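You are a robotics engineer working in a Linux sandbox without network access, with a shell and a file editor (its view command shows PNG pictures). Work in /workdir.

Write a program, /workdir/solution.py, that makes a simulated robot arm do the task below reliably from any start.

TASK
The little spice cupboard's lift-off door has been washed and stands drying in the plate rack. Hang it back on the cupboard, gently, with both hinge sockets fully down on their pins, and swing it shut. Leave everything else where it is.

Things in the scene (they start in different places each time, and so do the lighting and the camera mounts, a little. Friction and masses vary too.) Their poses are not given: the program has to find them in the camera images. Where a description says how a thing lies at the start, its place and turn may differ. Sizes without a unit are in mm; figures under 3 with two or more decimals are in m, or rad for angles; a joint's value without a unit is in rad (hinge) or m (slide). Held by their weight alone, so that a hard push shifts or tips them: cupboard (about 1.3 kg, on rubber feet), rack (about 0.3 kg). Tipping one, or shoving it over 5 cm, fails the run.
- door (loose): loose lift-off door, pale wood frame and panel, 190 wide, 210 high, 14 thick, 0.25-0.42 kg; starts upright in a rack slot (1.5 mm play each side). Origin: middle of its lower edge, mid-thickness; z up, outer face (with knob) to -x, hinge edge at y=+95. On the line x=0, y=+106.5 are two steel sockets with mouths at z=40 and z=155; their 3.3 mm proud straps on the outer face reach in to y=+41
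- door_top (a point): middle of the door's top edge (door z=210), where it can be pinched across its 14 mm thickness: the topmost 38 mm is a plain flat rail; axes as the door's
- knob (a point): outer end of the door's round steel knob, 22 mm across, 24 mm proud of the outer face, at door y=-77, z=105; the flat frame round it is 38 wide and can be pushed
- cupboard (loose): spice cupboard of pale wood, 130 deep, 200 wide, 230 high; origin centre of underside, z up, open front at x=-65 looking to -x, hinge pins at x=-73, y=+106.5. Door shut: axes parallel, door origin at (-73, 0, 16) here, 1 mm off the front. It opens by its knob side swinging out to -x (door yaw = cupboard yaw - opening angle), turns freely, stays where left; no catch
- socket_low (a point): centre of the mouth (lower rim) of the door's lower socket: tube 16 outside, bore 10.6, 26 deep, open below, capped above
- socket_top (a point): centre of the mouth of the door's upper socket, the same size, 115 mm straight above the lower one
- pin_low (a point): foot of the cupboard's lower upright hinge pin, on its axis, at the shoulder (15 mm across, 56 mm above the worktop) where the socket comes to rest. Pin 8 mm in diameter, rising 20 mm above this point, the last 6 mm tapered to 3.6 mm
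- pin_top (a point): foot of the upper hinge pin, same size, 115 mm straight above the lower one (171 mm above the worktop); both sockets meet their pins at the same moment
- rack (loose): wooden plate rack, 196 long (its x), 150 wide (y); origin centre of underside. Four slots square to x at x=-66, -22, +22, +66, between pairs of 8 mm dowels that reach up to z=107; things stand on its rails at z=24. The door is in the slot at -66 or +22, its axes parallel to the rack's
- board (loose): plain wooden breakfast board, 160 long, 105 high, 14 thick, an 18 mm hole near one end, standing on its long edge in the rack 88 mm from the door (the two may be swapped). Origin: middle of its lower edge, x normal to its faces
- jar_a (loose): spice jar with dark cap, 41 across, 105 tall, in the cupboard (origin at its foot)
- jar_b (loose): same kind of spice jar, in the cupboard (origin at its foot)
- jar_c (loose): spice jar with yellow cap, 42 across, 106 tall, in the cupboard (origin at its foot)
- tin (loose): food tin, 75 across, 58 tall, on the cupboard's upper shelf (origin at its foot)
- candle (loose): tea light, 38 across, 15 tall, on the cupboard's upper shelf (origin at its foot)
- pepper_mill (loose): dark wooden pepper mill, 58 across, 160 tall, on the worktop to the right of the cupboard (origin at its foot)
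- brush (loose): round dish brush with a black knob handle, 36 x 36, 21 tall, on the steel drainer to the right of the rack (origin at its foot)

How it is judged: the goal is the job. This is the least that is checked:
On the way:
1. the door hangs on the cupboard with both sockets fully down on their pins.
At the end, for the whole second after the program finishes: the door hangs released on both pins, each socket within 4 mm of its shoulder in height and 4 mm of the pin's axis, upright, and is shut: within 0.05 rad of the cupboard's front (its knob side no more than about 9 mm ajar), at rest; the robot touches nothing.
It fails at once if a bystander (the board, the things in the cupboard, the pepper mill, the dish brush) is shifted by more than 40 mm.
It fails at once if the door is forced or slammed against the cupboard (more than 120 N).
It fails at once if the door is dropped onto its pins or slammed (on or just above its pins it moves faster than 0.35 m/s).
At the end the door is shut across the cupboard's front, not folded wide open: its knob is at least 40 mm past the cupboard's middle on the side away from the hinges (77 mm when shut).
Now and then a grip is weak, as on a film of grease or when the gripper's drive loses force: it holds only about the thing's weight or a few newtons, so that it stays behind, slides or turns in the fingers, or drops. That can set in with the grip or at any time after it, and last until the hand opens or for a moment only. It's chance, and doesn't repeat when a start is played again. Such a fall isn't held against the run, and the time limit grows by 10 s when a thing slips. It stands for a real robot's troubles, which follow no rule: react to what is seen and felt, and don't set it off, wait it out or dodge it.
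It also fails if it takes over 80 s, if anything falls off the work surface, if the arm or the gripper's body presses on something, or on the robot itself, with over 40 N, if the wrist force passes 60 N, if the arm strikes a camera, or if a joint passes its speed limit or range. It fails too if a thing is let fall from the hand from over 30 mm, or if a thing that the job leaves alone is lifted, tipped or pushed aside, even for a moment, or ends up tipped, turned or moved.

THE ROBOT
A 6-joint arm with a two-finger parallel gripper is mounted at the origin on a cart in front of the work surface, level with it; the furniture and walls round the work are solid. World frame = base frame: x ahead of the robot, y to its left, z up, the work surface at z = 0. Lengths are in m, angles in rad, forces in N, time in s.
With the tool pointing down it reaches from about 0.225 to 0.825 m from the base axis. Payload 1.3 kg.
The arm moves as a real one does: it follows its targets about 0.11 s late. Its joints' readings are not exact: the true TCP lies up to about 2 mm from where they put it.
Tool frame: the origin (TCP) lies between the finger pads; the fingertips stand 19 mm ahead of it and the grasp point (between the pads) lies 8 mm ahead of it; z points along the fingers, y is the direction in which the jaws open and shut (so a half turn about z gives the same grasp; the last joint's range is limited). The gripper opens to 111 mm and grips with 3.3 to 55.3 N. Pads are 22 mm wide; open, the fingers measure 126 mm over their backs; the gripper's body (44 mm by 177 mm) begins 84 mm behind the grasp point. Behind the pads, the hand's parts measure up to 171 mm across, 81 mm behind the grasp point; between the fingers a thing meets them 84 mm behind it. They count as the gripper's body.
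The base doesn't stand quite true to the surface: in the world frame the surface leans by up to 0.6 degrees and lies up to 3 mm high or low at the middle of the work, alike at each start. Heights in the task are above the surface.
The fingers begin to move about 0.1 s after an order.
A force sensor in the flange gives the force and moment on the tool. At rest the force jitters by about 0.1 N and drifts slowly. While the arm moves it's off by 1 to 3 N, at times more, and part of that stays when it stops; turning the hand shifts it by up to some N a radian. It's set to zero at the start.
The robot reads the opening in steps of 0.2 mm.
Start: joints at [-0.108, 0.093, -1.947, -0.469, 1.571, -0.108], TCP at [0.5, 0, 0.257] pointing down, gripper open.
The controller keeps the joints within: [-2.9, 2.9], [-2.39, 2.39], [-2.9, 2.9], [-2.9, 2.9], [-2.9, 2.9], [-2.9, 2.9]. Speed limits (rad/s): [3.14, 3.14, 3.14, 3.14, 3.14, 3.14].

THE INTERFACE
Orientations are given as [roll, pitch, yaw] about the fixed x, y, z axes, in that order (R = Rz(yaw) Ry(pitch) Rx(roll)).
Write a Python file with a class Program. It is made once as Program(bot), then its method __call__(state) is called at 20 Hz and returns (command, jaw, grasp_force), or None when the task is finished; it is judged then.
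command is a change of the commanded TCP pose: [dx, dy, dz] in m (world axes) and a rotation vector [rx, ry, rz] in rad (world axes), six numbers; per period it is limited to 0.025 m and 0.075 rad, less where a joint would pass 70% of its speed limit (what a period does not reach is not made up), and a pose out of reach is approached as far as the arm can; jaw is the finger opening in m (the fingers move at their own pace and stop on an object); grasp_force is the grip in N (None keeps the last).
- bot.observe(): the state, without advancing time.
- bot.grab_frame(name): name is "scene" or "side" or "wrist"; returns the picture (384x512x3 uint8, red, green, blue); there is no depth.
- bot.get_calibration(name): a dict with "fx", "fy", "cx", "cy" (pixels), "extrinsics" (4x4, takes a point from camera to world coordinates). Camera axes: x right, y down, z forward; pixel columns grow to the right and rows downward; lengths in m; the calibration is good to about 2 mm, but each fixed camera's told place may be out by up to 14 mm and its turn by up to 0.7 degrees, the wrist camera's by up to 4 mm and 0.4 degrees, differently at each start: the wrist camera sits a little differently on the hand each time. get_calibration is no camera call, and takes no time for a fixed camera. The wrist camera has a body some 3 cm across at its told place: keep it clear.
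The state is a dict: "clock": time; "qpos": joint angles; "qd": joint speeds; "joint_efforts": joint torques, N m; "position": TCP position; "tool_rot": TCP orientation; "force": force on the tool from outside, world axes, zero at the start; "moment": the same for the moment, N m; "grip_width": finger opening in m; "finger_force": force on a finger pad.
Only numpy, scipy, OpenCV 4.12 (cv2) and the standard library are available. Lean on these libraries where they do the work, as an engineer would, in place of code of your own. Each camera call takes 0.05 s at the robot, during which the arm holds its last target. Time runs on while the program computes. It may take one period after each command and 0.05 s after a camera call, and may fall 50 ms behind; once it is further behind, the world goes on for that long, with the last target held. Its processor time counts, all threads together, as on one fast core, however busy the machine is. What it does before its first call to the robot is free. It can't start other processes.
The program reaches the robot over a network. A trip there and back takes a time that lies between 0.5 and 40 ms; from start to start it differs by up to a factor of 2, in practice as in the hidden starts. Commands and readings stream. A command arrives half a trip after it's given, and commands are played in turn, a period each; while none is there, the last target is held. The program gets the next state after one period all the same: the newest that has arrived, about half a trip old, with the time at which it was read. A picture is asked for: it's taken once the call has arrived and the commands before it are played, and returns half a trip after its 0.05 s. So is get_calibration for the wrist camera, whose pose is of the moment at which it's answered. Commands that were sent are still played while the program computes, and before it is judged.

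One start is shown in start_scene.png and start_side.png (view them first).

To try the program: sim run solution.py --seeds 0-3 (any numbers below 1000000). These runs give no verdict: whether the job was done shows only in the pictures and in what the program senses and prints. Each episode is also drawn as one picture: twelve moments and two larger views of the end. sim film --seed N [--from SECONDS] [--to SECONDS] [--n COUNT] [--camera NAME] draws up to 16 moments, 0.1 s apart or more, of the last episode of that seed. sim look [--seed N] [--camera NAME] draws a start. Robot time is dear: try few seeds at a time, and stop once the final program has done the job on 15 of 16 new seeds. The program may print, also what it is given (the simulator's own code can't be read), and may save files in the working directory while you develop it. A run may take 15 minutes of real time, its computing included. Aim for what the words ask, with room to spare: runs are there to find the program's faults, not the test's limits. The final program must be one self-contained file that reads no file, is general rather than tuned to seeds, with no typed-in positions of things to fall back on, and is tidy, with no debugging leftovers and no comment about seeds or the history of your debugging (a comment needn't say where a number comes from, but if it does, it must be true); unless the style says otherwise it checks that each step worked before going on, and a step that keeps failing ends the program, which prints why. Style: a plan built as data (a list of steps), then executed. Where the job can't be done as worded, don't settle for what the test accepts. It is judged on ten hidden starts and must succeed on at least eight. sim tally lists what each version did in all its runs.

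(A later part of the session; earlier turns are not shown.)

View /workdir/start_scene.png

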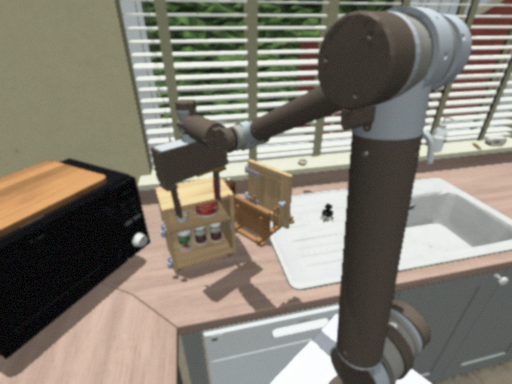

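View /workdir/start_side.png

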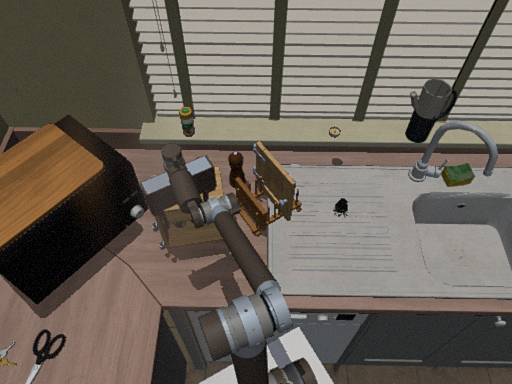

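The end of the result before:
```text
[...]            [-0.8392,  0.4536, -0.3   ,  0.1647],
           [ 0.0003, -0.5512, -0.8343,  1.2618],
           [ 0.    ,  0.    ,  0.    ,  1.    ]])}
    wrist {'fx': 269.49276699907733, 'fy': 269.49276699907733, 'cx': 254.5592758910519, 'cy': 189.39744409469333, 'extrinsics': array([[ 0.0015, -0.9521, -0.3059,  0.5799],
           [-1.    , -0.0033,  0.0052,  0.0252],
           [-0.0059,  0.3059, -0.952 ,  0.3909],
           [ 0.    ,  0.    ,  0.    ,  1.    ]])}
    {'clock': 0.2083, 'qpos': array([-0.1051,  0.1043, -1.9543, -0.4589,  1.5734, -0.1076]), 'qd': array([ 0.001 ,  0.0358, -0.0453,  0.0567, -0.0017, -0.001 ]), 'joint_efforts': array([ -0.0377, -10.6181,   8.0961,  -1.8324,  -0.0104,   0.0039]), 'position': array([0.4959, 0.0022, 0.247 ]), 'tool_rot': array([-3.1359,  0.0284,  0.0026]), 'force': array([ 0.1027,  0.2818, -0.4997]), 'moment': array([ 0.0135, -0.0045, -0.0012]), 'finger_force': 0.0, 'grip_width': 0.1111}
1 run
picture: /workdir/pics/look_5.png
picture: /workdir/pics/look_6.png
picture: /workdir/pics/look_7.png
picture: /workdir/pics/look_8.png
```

```bash
cd /workdir; python3 -c "
import cv2,numpy as np
I=[cv2.imread(f'pics/look_{i}.png') for i in (5,6,7,8)]
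cv2.imwrite('dev/t.png',cv2.resize(np.vstack([np.hstack(I[:2]),np.hstack(I[2:])]),None,fx=1.5,fy=1.5,interpolation=cv2.INTER_CUBIC))"; ls pics
```

View /workdir/dev/t.png

```text
look_1.png
look_2.png
look_3.png
look_4.png
look_5.png
look_6.png
look_7.png
look_8.png
```

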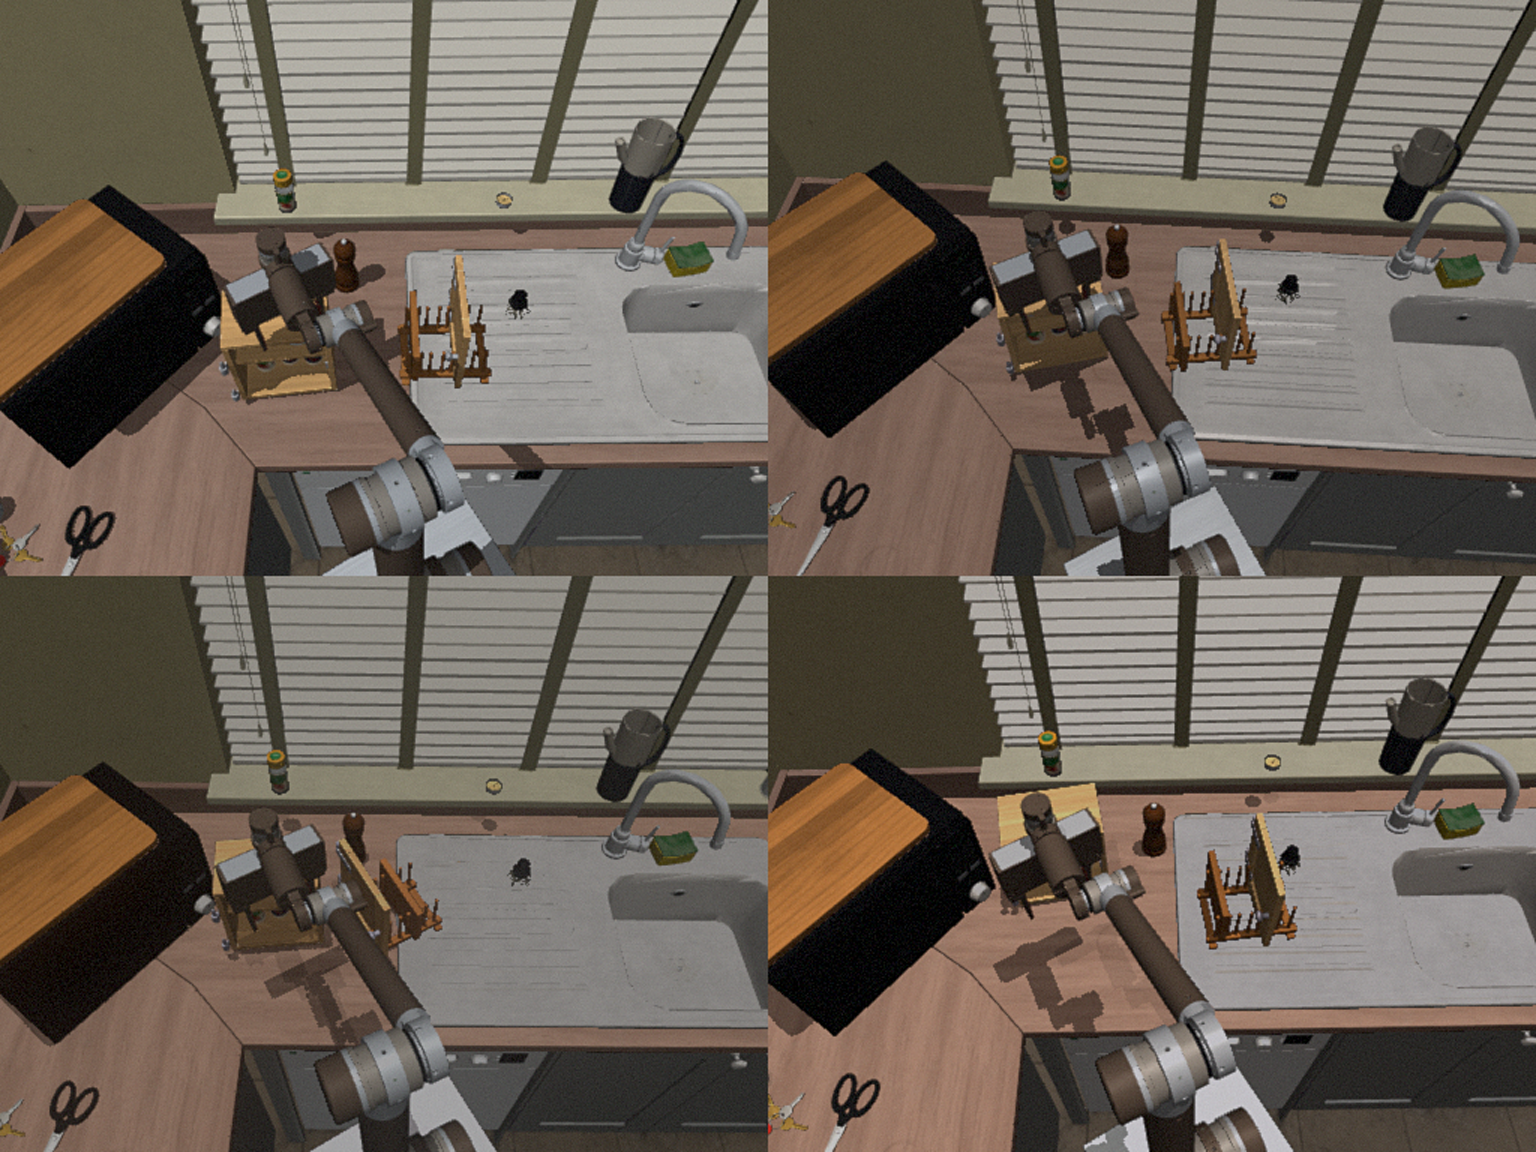

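```bash
cd /workdir; cat > dev/p1.py <<'E'
import numpy as np, cv2, pickle, time
from scipy.spatial.transform import Rotation as Rot
np.set_printoptions(precision=4, suppress=True)
def tool(yaw,pitch=0): return (Rot.from_euler('z',yaw,degrees=True)*Rot.from_euler('y',-pitch,degrees=True)*Rot.from_euler('x',np.pi))
class Program:
    def __init__(s,bot):
        s.bot=bot; s.g=s.run(); s.log=[]; s.shots=[]
    def __call__(s,st):
        s.st=st
        r=next(s.g,None)
        s.log.append((st,s.p.copy(),s.R.as_rotvec()))
        return r
    def move(s,p,R,v=0.3,w=0.9,jaw=0.111):
        p0,R0=s.p,s.R; rv=(R*R0.inv()).as_rotvec()
        n=int(max(np.linalg.norm(p-p0)/v,np.linalg.norm(rv)/w)*1.6*20)+3
        for i in range(1,n+1):
            u=(1-np.cos(np.pi*i/n))/2
            pn=p0+(p-p0)*u; Rn=Rot.from_rotvec(rv*u)*R0
            d=np.r_[pn-s.p,(Rn*s.R.inv()).as_rotvec()]; s.p,s.R=pn,Rn
            yield d,jaw,None
        for i in range(10): yield np.zeros(6),jaw,None
    def shot(s,names):
        for c in names:
            im=s.bot.grab_frame(c); s.shots.append((c,im,s.bot.get_calibration(c),s.bot.observe()))
    def run(s):
        s.p=np.array(s.st['position']); s.R=Rot.from_euler('xyz',s.st['tool_rot'])
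        s.shot(['wrist'])
        for p,R in [((.45,-.10,.44),tool(-25,15)),((.40,-.26,.36),tool(-20,10)),((.50,.05,.36),tool(-20,10)),((.45,.10,.27),tool(-20,30))]:
            yield from s.move(np.array(p),R)
            s.shot(['wrist','side','scene'])
            print(s.st['clock'],s.st['position']-s.p,(Rot.from_euler('xyz',s.st['tool_rot'])*s.R.inv()).as_rotvec(),s.st['qpos'],s.st['force'])
        pickle.dump((s.shots,s.log),open(f'/workdir/dev/d_{time.time_ns()}.pkl','wb'))
E
sim run dev/p1.py --seeds 1-2; ls dev
```

```text
seed 1: ran (9.26 s)
  peaks (forces smoothed over 0.04 s; joint_speed as a share of its limit): {'wrist_N': 2.14, 'joint_speed': 0.53}
  printed:
    1.875 [ 0.0035 -0.0038  0.0098] [-0.0158 -0.0218 -0.0075] [-0.3236 -0.2055 -1.7952 -0.3046  1.5319  0.114 ] [-2.9852  0.0622  0.198 ]
    3.6917 [ 0.0036 -0.0024  0.0107] [-0.0159 -0.0238 -0.0036] [-0.7163 -0.1144 -1.9026 -0.4092  1.6361 -0.3579] [-2.2791 -0.14   -0.0342]
    6.2667 [ 0.0037 -0.0011  0.01  ] [-0.0136 -0.0238 -0.0014] [ 0.0217 -0.0428 -1.8374 -0.4103  1.4937  0.3645] [-2.8305 -0.0333  0.0223]
    7.7333 [ 0.0045 -0.0023  0.011 ] [-0.0123 -0.0257 -0.0058] [ 0.2233 -0.0219 -2.3573 -1.2396  1.2782  0.5061] [-3.5808  0.3241  0.9547]
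seed 2: ran (9.22 s)
  peaks (forces smoothed over 0.04 s; joint_speed as a share of its limit): {'wrist_N': 13.52, 'joint_speed': 0.53}
  printed:
    1.875 [ 0.0009 -0.002   0.0048] [-0.0078 -0.0103 -0.0079] [-0.3233 -0.2077 -1.8032 -0.297   1.5356  0.1158] [  2.4317  -0.7179 -12.0925]
    3.6917 [ 0.0012 -0.0004  0.0059] [-0.009  -0.0121 -0.0038] [-0.7153 -0.1152 -1.91   -0.4025  1.6335 -0.3571] [  2.8712  -0.5699 -11.4095]
    6.25 [0.0012 0.0007 0.0052] [-0.0068 -0.0121 -0.0019] [ 0.0228 -0.0424 -1.8444 -0.406   1.5004  0.3674] [  2.6673  -0.5124 -11.9972]
    7.7083 [ 0.002  -0.0004  0.0062] [-0.0055 -0.0141 -0.0053] [ 0.2253 -0.0203 -2.3629 -1.2353  1.2857  0.5118] [  2.2169  -0.3914 -11.7017]
seed 1 drawn, picture: /workdir/pics/film_3_1.png
seed 2 drawn, picture: /workdir/pics/film_3_2.png
2 run
d_1799213470951174127.pkl
d_1799213471842657474.pkl
p0.py
p0_scene.png
p0_side.png
p0_wrist.png
p1.py
t.png
```

```bash
cd /workdir; mv dev/d_1799213470951174127.pkl dev/a.pkl; mv dev/d_1799213471842657474.pkl dev/b.pkl; python3 -c "
import cv2,numpy as np,pickle
from scipy.spatial.transform import Rotation as Rot
np.set_printoptions(precision=1,suppress=True,linewidth=200)
for f in 'ab':
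  S,L=pickle.load(open(f'dev/{f}.pkl','rb'))
  for st,p,r in L[:75:2 if f=='a' else 4]: print(round(st['clock'],2),p*1000,st['position']*1000,(Rot.from_euler('xyz',st['tool_rot'])*Rot.from_rotvec(r).inv()).as_rotvec()*1000,st['force'],st['moment']*100)
  W=[s for s in S if s[0]=='wrist']
  for c,im,cal,st in W:
    T=np.eye(4);T[:3,:3]=Rot.from_euler('xyz',st['tool_rot']).as_matrix();T[:3,3]=st['position']
    X=np.linalg.inv(T)@cal['extrinsics'];print(X[:3,3]*1000,Rot.from_matrix(X[:3,:3]).as_euler('xyz',degrees=True),cal['fx'],cal['cx'],cal['cy'])
  I=[s[1][...,::-1] for s in W[1:]]
  cv2.imwrite(f'dev/t{f}.png',cv2.resize(np.vstack([np.hstack(I[:2]),np.hstack(I[2:])]),None,fx=1.5,fy=1.5,interpolation=cv2.INTER_CUBIC))"
```

View /workdir/dev/ta.png

View /workdir/dev/tb.png

View /workdir/pics/film_3_2.png

```text
0.0 [496.    1.7 248.1] [496.1   2.1 247.4] [0.2 1.  1.6] [0. 0. 0.] [1.2 0.8 0.5]
0.17 [494.6  -1.2 253.6] [496.5   2.1 248.1] [ 1.7  7.1 14.5] [0.3 0.4 1.3] [-1.5 -1.9  0.5]
0.28 [492.1  -7.  264.4] [495.5   2.3 248.4] [ 8.1 23.7 34.7] [ 1.   0.5 -2.3] [ 3.9 -2.2  0.3]
0.38 [488.4 -15.1 279.8] [494.5  -1.9 259. ] [ 7.1 25.7 52.9] [-0.9  0.1 -1.9] [1.9 2.4 1.1]
0.47 [483.8 -25.2 298.9] [492.6  -9.7 274.7] [ 6.7 27.9 66. ] [ 0.1  1.3 -0.4] [3.6 2.  1. ]
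0.57 [478.6 -36.7 320.6] [489.4 -19.4 293.8] [ 6.2 30.2 76.1] [0.2 1.2 0.6] [3.3 6.  0. ]
0.68 [473.1 -49.  343.7] [484.6 -30.2 313.9] [ 6.2 34.8 82.6] [-1.5  0.3 -1.3] [ 1.2  7.2 -0.1]
0.78 [467.5 -61.2 366.7] [479.5 -42.1 336.4] [ 5.2 35.8 84.4] [-1.2  0.7 -1.9] [3.8 9.6 0.2]
0.88 [462.3 -72.7 388.4] [474.2 -54.4 359.6] [ 3.5 33.7 81.3] [-1.9 -0.1 -0.2] [ 4.4 10.6  0.3]
0.97 [457.8 -82.8 407.6] [468.9 -66.3 382.4] [ 1.1 28.6 73.5] [-1.2 -0.3 -0.3] [ 5.4 11.9 -1.6]
1.07 [454.1 -91.  423. ] [464.1 -77.6 403.9] [-2.8 19.8 60.7] [-3.2  0.5  0.6] [ 5.4 13.5 -2.2]
1.18 [451.5 -96.7 433.7] [460.1 -87.3 422.6] [-7.   8.  44.4] [-3.7 -0.2 -0.7] [ 4.6 15.9 -2.7]
1.27 [450.2 -99.6 439.3] [456.9 -94.9 436.7] [-10.8  -4.4  25.4] [-2.7  0.4  0.9] [ 7.9 16.4 -2.1]
1.38 [ 450. -100.  440.] [ 454.7 -100.1  445.7] [-14.2 -16.4   5.8] [-2.8  0.3  0.9] [ 7.3 17.2 -4.7]
1.48 [ 450. -100.  440.] [ 453.6 -103.   449.2] [-15.5 -21.4  -4.8] [-2.8  0.2  0.5] [ 6.4 18.1 -3.5]
1.57 [ 450. -100.  440.] [ 453.3 -103.8  449.2] [-15.3 -20.7  -7.3] [-2.8  0.1 -0.1] [ 6.2 17.4 -3.5]
1.68 [ 450. -100.  440.] [ 453.3 -103.8  449.3] [-15.3 -21.   -7.4] [-3.1  0.1  0.1] [ 7.  18.2 -4.1]
1.77 [ 450. -100.  440.] [ 453.3 -103.8  449.3] [-15.3 -20.9  -7.5] [-3.   0.1  0.2] [ 8.6 18.1 -4. ]
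1.88 [ 449.7 -100.8  439.6] [ 453.5 -103.8  449.8] [-15.9 -22.2  -7.9] [-3.   0.1  0.2] [ 8.8 20.4 -5.1]
2.19 [ 447.7 -107.2  436.4] [ 453.8 -102.6  449.9] [-17.2 -25.6  -8.6] [-3.1  0.1  0.1] [ 8.9 17.4 -2.5]
2.29 [ 443.9 -119.5  430.2] [ 453.7 -102.7  449.9] [-20.  -31.4  -6.3] [-2.5  0.4  0.2] [10.3 15.6 -3.3]
2.39 [ 438.5 -136.7  421.6] [ 451.8 -111.4  449.5] [-25.9 -43.3  -9. ] [-2.7  0.4  1.8] [ 4.7 14.9 -3.8]
2.49 [ 432.  -157.5  411.3] [ 447.2 -124.9  441.8] [-25.3 -45.  -12. ] [-2.5  1.2 -0.1] [11.  16.8 -3.4]
2.59 [ 425. -180.  400.] [ 440.9 -143.4  434.7] [-28.7 -51.3 -15. ] [-2.6  1.4  0.2] [10.6 16.5 -1.8]
2.69 [ 418.  -202.5  388.7] [ 434.1 -164.7  425.5] [-31.2 -54.3 -16.2] [-2.7 -0.1  1.1] [ 9.6 16.2 -1.9]
2.79 [ 411.5 -223.3  378.4] [ 427.  -187.7  414.1] [-33.1 -51.4 -16.2] [-2.7  0.3  1.4] [ 8.7 15.3 -1.5]
2.89 [ 406.1 -240.5  369.8] [ 419.1 -211.5  403.1] [-39.9 -43.5 -16.7] [-2.9  0.7  0.4] [ 8.4 13.3 -1.6]
2.99 [ 402.3 -252.8  363.6] [ 412.  -233.   393.3] [-38.6 -38.5 -17.8] [-3.1 -0.3 -0.2] [ 6.8 15.9 -1.7]
3.09 [ 400.3 -259.2  360.4] [ 406.3 -249.8  385.3] [-36.5 -32.8 -17. ] [-2.5  0.1 -1. ] [ 8.  12.3 -1.1]
3.19 [ 400. -260.  360.] [ 403.2 -260.   380. ] [-34.  -28.3 -11.8] [-2.5 -1.3 -0.3] [-4.  18.6 -4.7]
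3.29 [ 400. -260.  360.] [ 402.6 -262.9  375.3] [-25.7 -25.8  -7.3] [-2.1  0.  -0.4] [ 2.2 14.3 -3.4]
3.39 [ 400. -260.  360.] [ 403.2 -262.9  373.3] [-21.4 -25.5  -4.7] [-2.4 -0.1  0.3] [ 6.4 12.1 -1.9]
3.49 [ 400. -260.  360.] [ 403.4 -262.7  371.9] [-18.6 -24.5  -4. ] [-2.2 -0.1 -0. ] [ 6.3 12.  -3.2]
3.59 [ 400. -260.  360.] [ 403.5 -262.5  371.1] [-16.9 -24.   -3.7] [-2.1  0.2 -0.2] [ 5.1 12.5 -2.5]
3.69 [ 400.2 -259.4  360. ] [ 403.6 -262.4  370.7] [-15.9 -23.8  -3.6] [-2.3 -0.1 -0. ] [ 6.3 13.5 -2.2]
4.02 [ 401.6 -255.   360. ] [ 403.7 -262.3  370.2] [-14.6 -23.7  -3.5] [-2.4  0.1  0. ] [ 6.5 13.4 -2.9]
4.12 [ 404.4 -246.2  360. ] [ 404.1 -261.2  369.5] [-13.5 -22.8  -5.4] [-2.3 -0.6  0.4] [ 2.1 16.2 -3.7]
4.22 [ 408.6 -233.4  360. ] [ 406.6 -255.4  367.4] [-10.3 -19.7  -6. ] [-2.3 -1.3 -0. ] [ 1.1 13.2 -4.3]
[  79.9  -23.7 -145.8] [-16.2  -0.   90. ] 269.49276699907733 254.5592758910519 189.39744409469333
[  79.9  -23.7 -145.8] [-16.2  -0.   90. ] 269.49276699907733 254.5592758910519 189.39744409469333
[  79.9  -23.7 -145.8] [-16.2  -0.   90. ] 269.49276699907733 254.5592758910519 189.39744409469333
[  79.9  -23.7 -145.8] [-16.2  -0.   90. ] 269.49276699907733 254.5592758910519 189.39744409469333
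[  79.9  -23.7 -145.8] [-16.2  -0.   90. ] 269.49276699907733 254.5592758910519 189.39744409469333
0.0 [498.5  -0.2 252.8] [498.6   0.2 252.2] [0.2 1.  1.6] [0. 0. 0.] [-0.   0.2  0.1]
0.28 [494.3  -8.7 268.8] [497.5   0.1 252.4] [ 7.8 24.5 38.2] [  5.4  -0.1 -10.6] [-10.6 -97.5  11.3]
0.47 [485.6 -26.6 302.4] [491.3  -8.4 271.7] [ 9.9 45.8 70. ] [  3.7   0.7 -13.4] [ -8.1 -59.4   1.4]
0.68 [474.3 -49.9 346.1] [482.7 -28.5 309.5] [11.3 52.4 86.2] [  3.2   0.6 -13. ] [ -4.7 -56.2  -0.2]
0.88 [463.  -73.2 389.7] [471.9 -52.2 353.9] [10.2 50.8 85.1] [  4.4  -0.6 -11.6] [ -4.7 -52.9   0.5]
1.07 [454.3 -91.1 423.4] [461.8 -75.3 397.4] [ 5.2 35.7 63.7] [  2.5  -1.1 -11.5] [ -3.5 -49.8   0.1]
1.27 [450.2 -99.6 439.3] [454.5 -92.7 431.3] [-2.9  8.  26.6] [  2.   -1.3 -11. ] [ -2.1 -46.1  -0.9]
1.48 [ 450. -100.  440.] [ 451.1 -101.1  444.2] [-7.6 -9.7 -4.7] [  2.6  -0.6 -12.4] [ -0.6 -45.4  -0.8]
1.68 [ 450. -100.  440.] [ 450.8 -102.   444.5] [-7.4 -9.9 -7.8] [  2.5  -0.6 -11.9] [  1.1 -46.9   1.4]
1.88 [ 449.7 -100.8  439.6] [ 450.9 -102.   444.8] [ -8.  -10.7  -8.3] [  2.4  -0.7 -12.1] [ -0.3 -46.   -0.5]
2.29 [ 443.9 -119.5  430.2] [ 451.1 -100.8  445.2] [-12.5 -20.5  -6.6] [  2.7  -0.1 -12.1] [  0.3 -43.3  -0.9]
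2.49 [ 432.  -157.5  411.3] [ 444.8 -122.7  437.2] [-17.8 -34.4 -11.9] [  2.4   0.4 -12. ] [  5.1 -45.   -0.1]
2.69 [ 418.  -202.5  388.7] [ 431.7 -162.7  420.8] [-24.1 -43.1 -16.4] [  2.1  -0.4 -12. ] [ -2.8 -46.    2. ]
2.89 [ 406.1 -240.5  369.8] [ 416.8 -209.5  398.4] [-33.3 -32.1 -16.9] [  1.6   0.4 -12.4] [ -0.2 -47.5   1.2]
3.09 [ 400.3 -259.2  360.4] [ 404.  -247.8  380.7] [-29.8 -21.5 -17.3] [  3.1   0.  -12.1] [  0.9 -49.7  -0.1]
3.29 [ 400. -260.  360.] [ 400.3 -260.8  370.6] [-18.9 -14.3  -7.5] [  2.9  -1.  -12.2] [ -4.5 -46.5  -0.2]
3.49 [ 400. -260.  360.] [ 401.  -260.6  367.2] [-11.8 -12.9  -4.2] [  2.7  -0.6 -11.7] [ -3.  -50.1   0.3]
3.69 [ 400.2 -259.4  360. ] [ 401.2 -260.4  365.9] [ -9.  -12.1  -3.8] [  2.9  -0.6 -11.4] [ -3.9 -48.3   0.4]
4.1 [ 404.4 -246.2  360. ] [ 401.5 -259.4  364.7] [ -6.8 -11.1  -6.1] [  2.6  -1.4 -11.5] [ -7.9 -45.6  -0.8]
[  79.9  -23.7 -145.8] [-16.2  -0.   90. ] 269.49276699907733 254.5592758910519 189.39744409469333
[  79.9  -23.7 -145.8] [-16.2  -0.   90. ] 269.49276699907733 254.5592758910519 189.39744409469333
[  79.9  -23.7 -145.8] [-16.2  -0.   90. ] 269.49276699907733 254.5592758910519 189.39744409469333
[  79.9  -23.7 -145.8] [-16.2  -0.   90. ] 269.49276699907733 254.5592758910519 189.39744409469333
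[  79.9  -23.7 -145.8] [-16.2  -0.   90. ] 269.49276699907733 254.5592758910519 189.39744409469333
```

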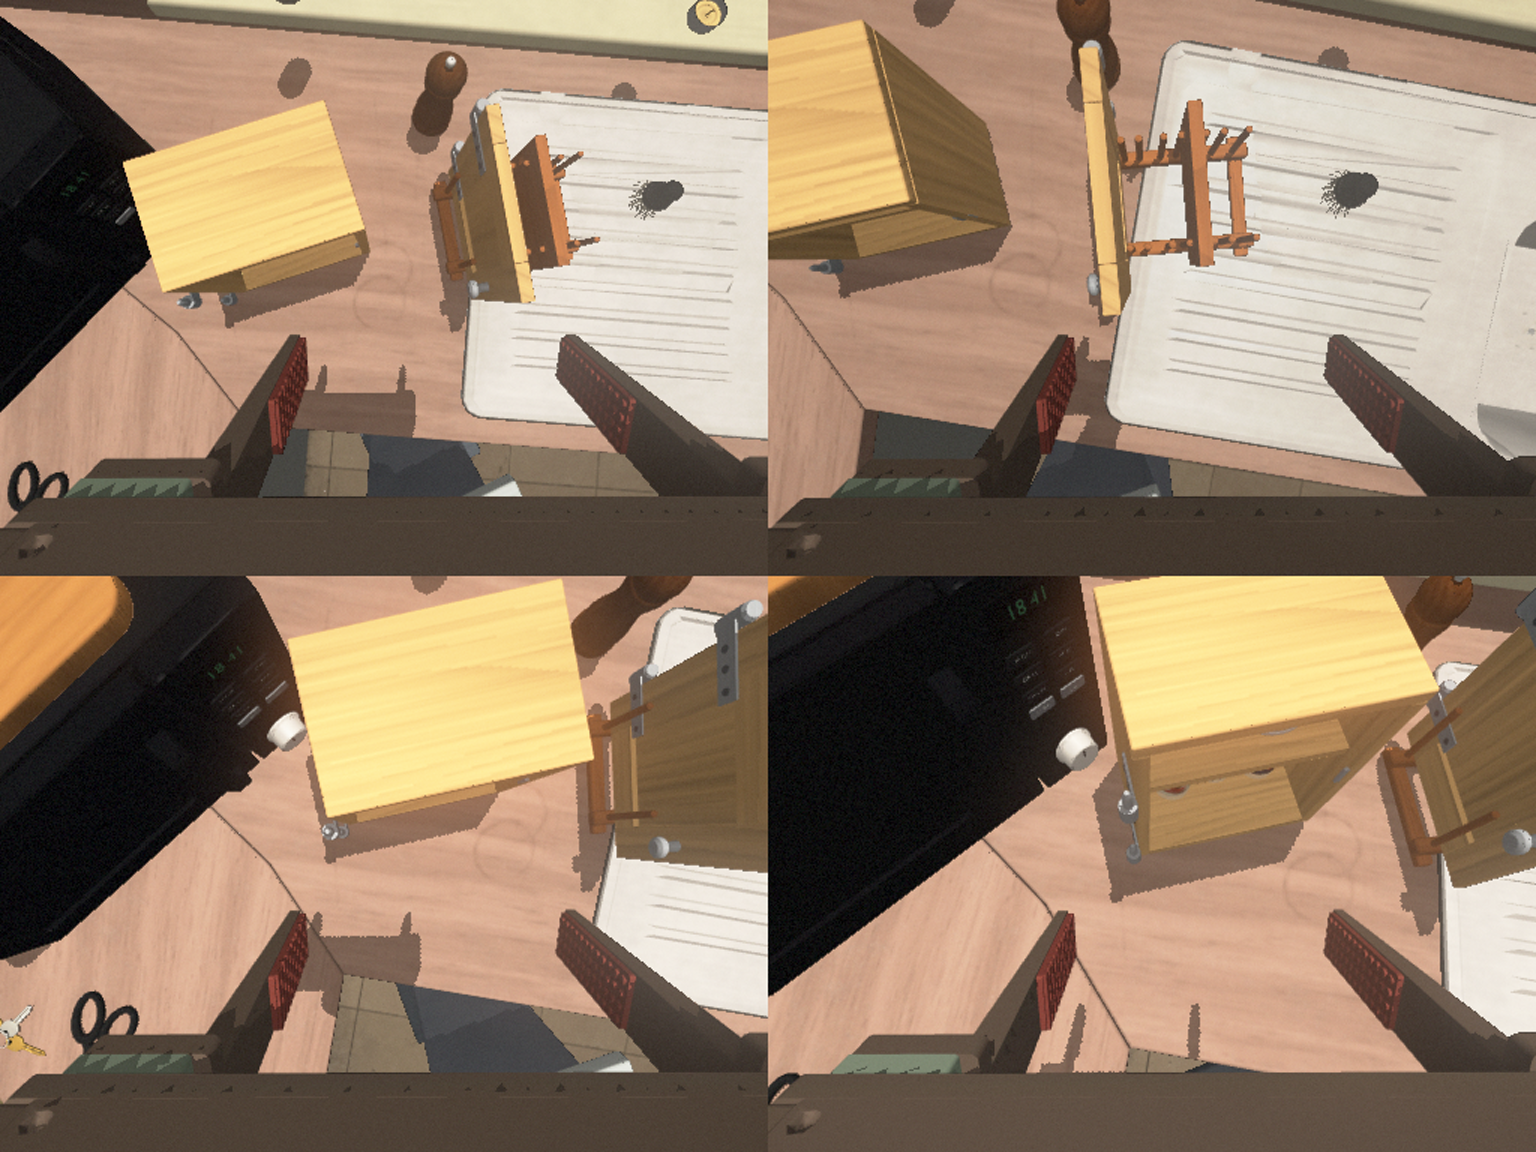

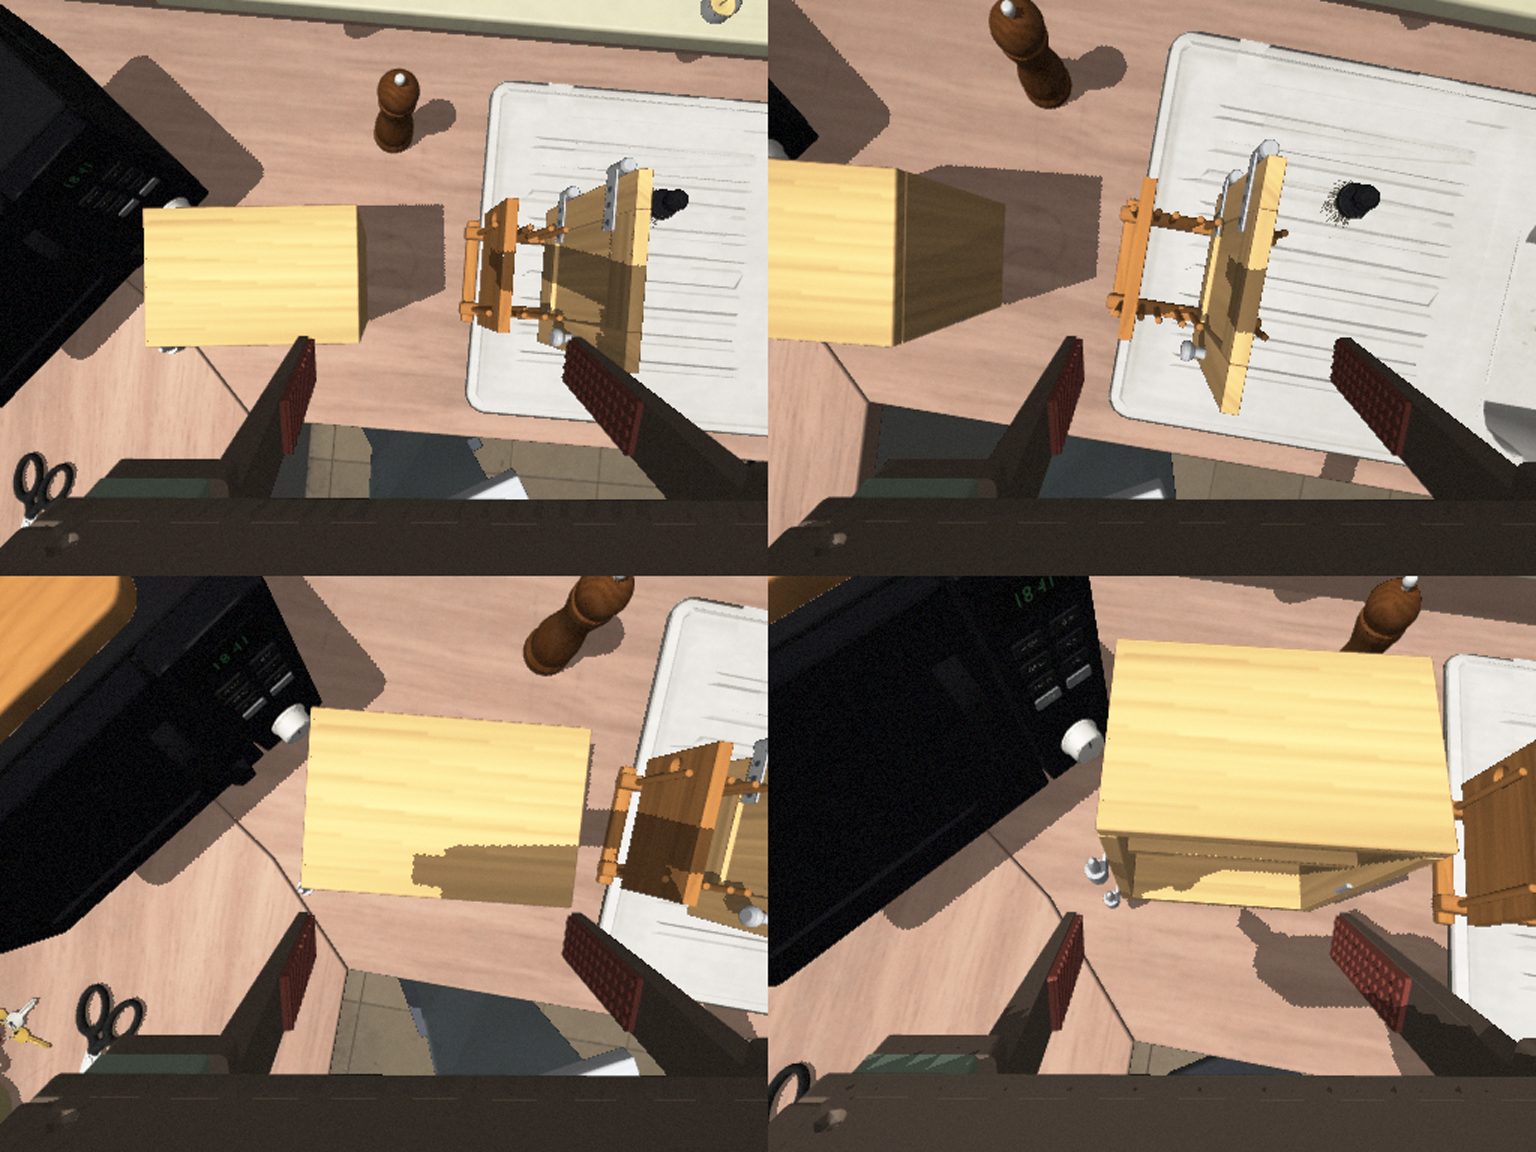

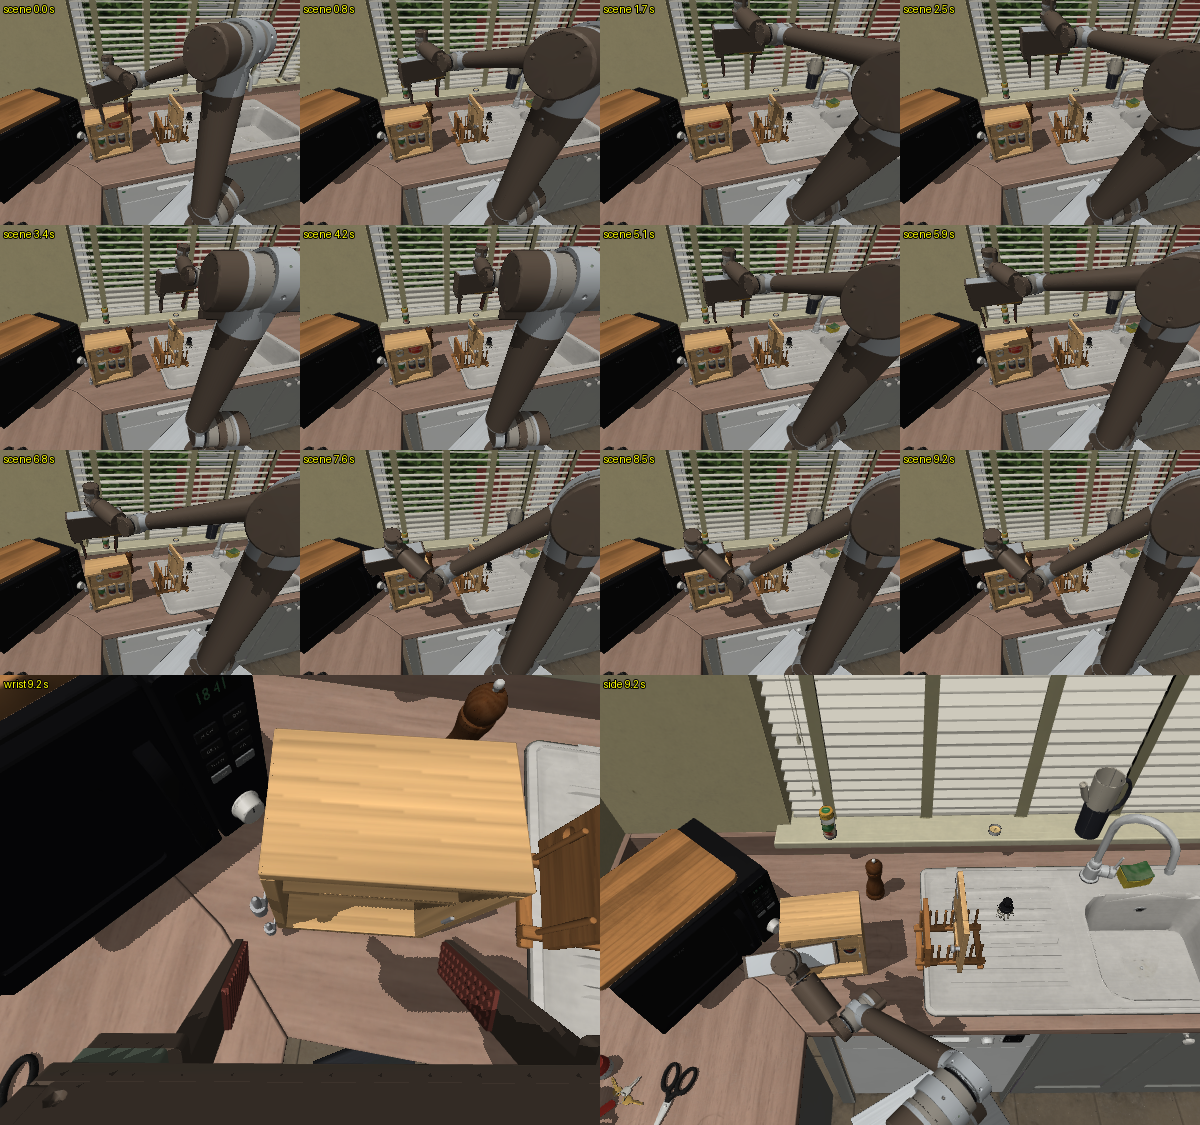

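```bash
cd /workdir; for s in $(seq 10 29); do sim look --seed $s --camera side; done >dev/l1.txt; for s in $(seq 10 29); do sim look --seed $s --camera wrist; done > dev/l2.txt; python3 -c "
import cv2,numpy as np
I=[cv2.imread(l.split()[1])[120:300,110:380] for l in open('dev/l1.txt')]
cv2.imwrite('dev/t.png',cv2.resize(np.vstack([np.hstack(I[i:i+4]) for i in range(0,20,4)]),None,fx=1.4,fy=1.4,interpolation=cv2.INTER_CUBIC))
I=[cv2.imread(l.split()[1]) for l in open('dev/l2.txt')]
cv2.imwrite('dev/t2.png',cv2.resize(np.vstack([np.hstack(I[i:i+5]) for i in range(0,20,5)]),None,fx=.6,fy=.6,interpolation=cv2.INTER_AREA))
"; sim tally
```

View /workdir/dev/t.png

View /workdir/dev/t2.png

```text
version 1, dev/p0.py: 1 runs, on seeds 1; peak wrist force 2 N, highest fall 0 mm, largest shift of a thing to be left alone 3 mm
version 2, dev/p1.py: 2 runs, on seeds 1-2; peak wrist force 14 N, highest fall 0 mm, largest shift of a thing to be left alone 3 mm
The program as it stands hasn't run.
```

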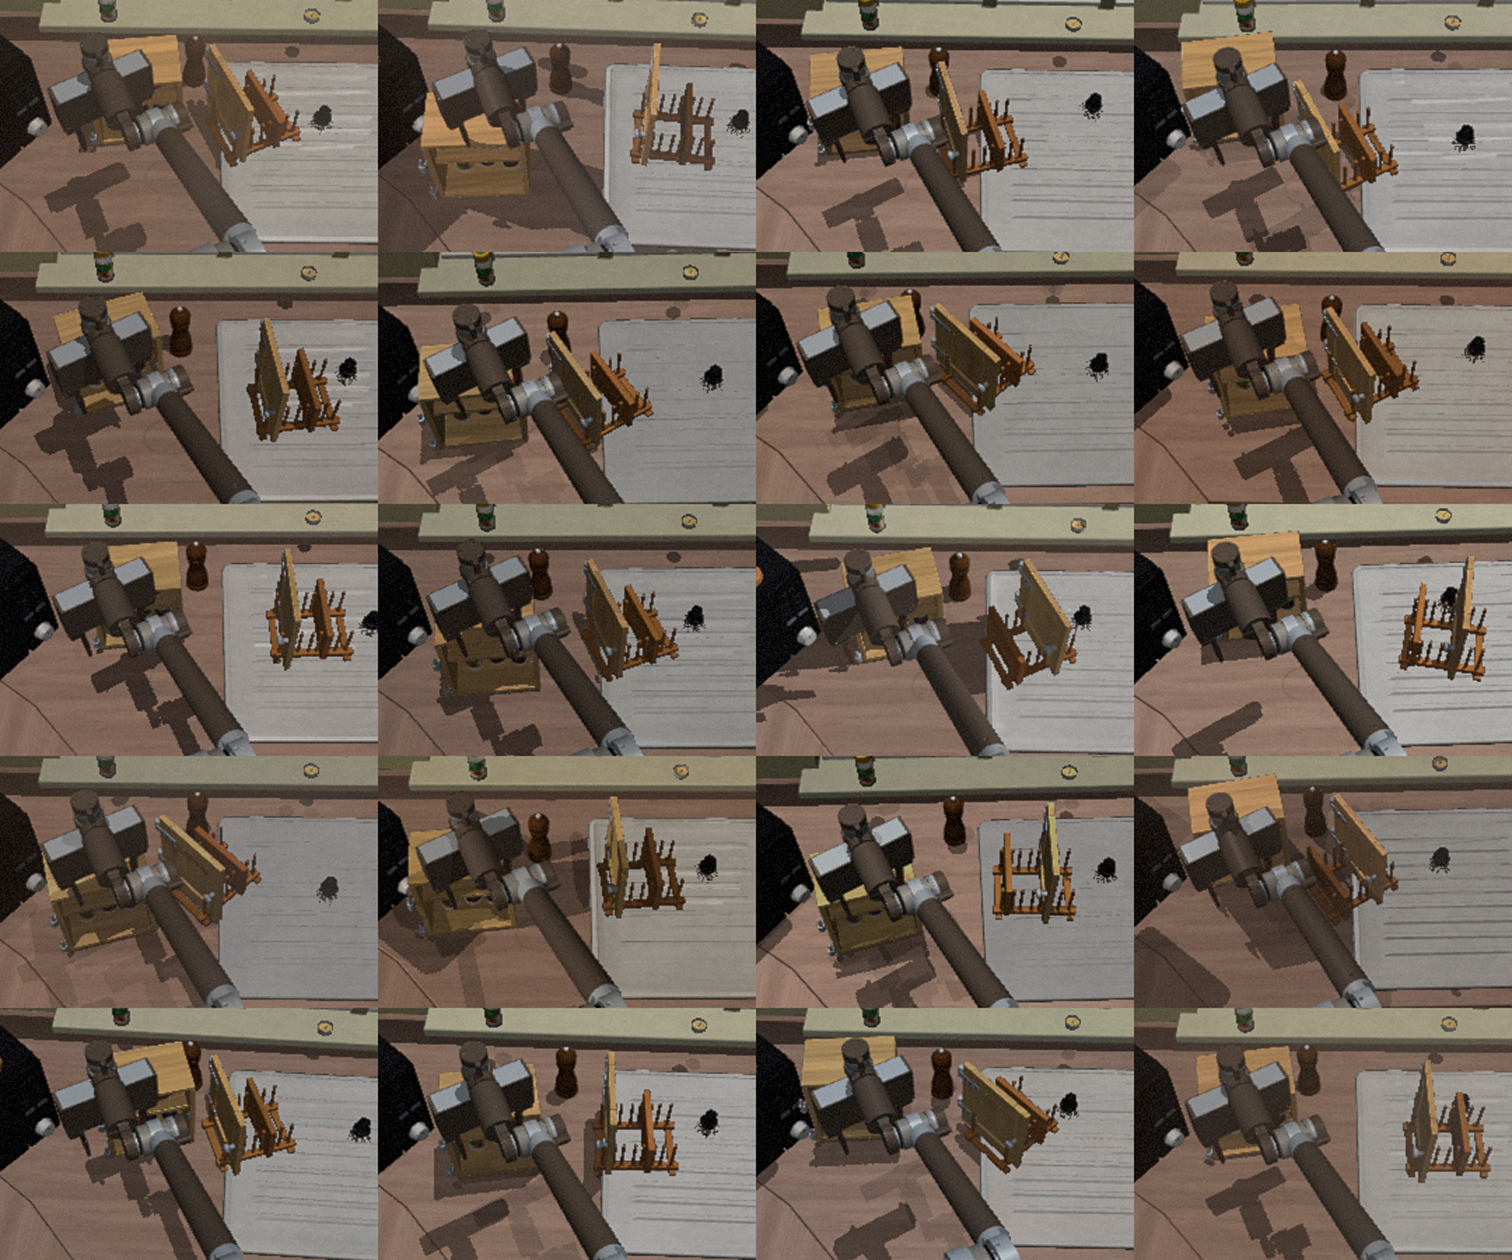

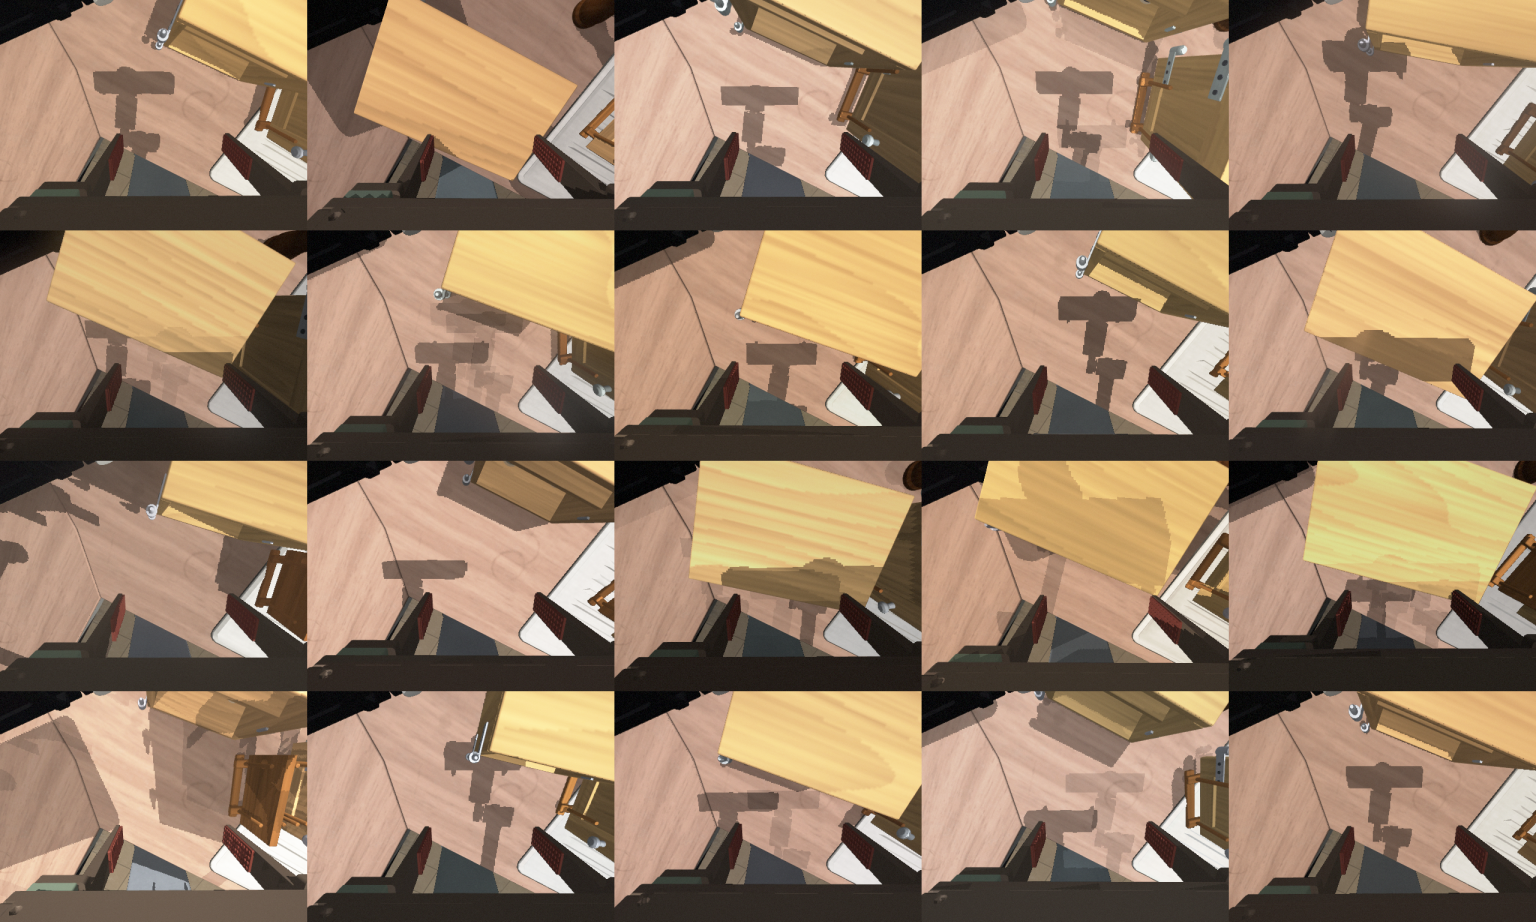

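```bash
cd /workdir; python3 -c "
import cv2,numpy as np,pickle
I=[cv2.imread(l.split()[1]) for l in open('dev/l2.txt')]
O=[]
for im in I:
  h=cv2.cvtColor(cv2.GaussianBlur(im,(3,3),0).astype(np.float32)/255,cv2.COLOR_BGR2HSV)
  m=h[...,2]>0.2
  H=np.histogram2d(h[...,1][m],h[...,0][m],bins=[100,140],range=[[0,1],[0,70]])[0]
  o=cv2.resize((np.log1p(H)*35).clip(0,255).astype(np.uint8),None,fx=2,fy=2,interpolation=0)
  o[:,::40]=90;o[::40]=90;o[0]=255;o[:,0]=255
  O.append(o)
cv2.imwrite('dev/t.png',np.vstack([np.hstack(O[i:i+5]) for i in range(0,20,5)]))
S,L=pickle.load(open('dev/a.pkl','rb'));W=[s[1][...,::-1] for s in S if s[0]=='wrist']
S,L=pickle.load(open('dev/b.pkl','rb'));V=[s[1][...,::-1] for s in S if s[0]=='wrist']
z=lambda a:cv2.resize(a,None,fx=5,fy=5,interpolation=0)
cv2.imwrite('dev/t2.png',np.vstack([np.hstack([z(W[4][90:210,190:340]),z(V[4][130:250,190:340])]),np.hstack([z(V[2][80:200,250:400]),z(W[2][210:330,330:480])])]))
"
```

View /workdir/dev/t.png

View /workdir/dev/t2.png

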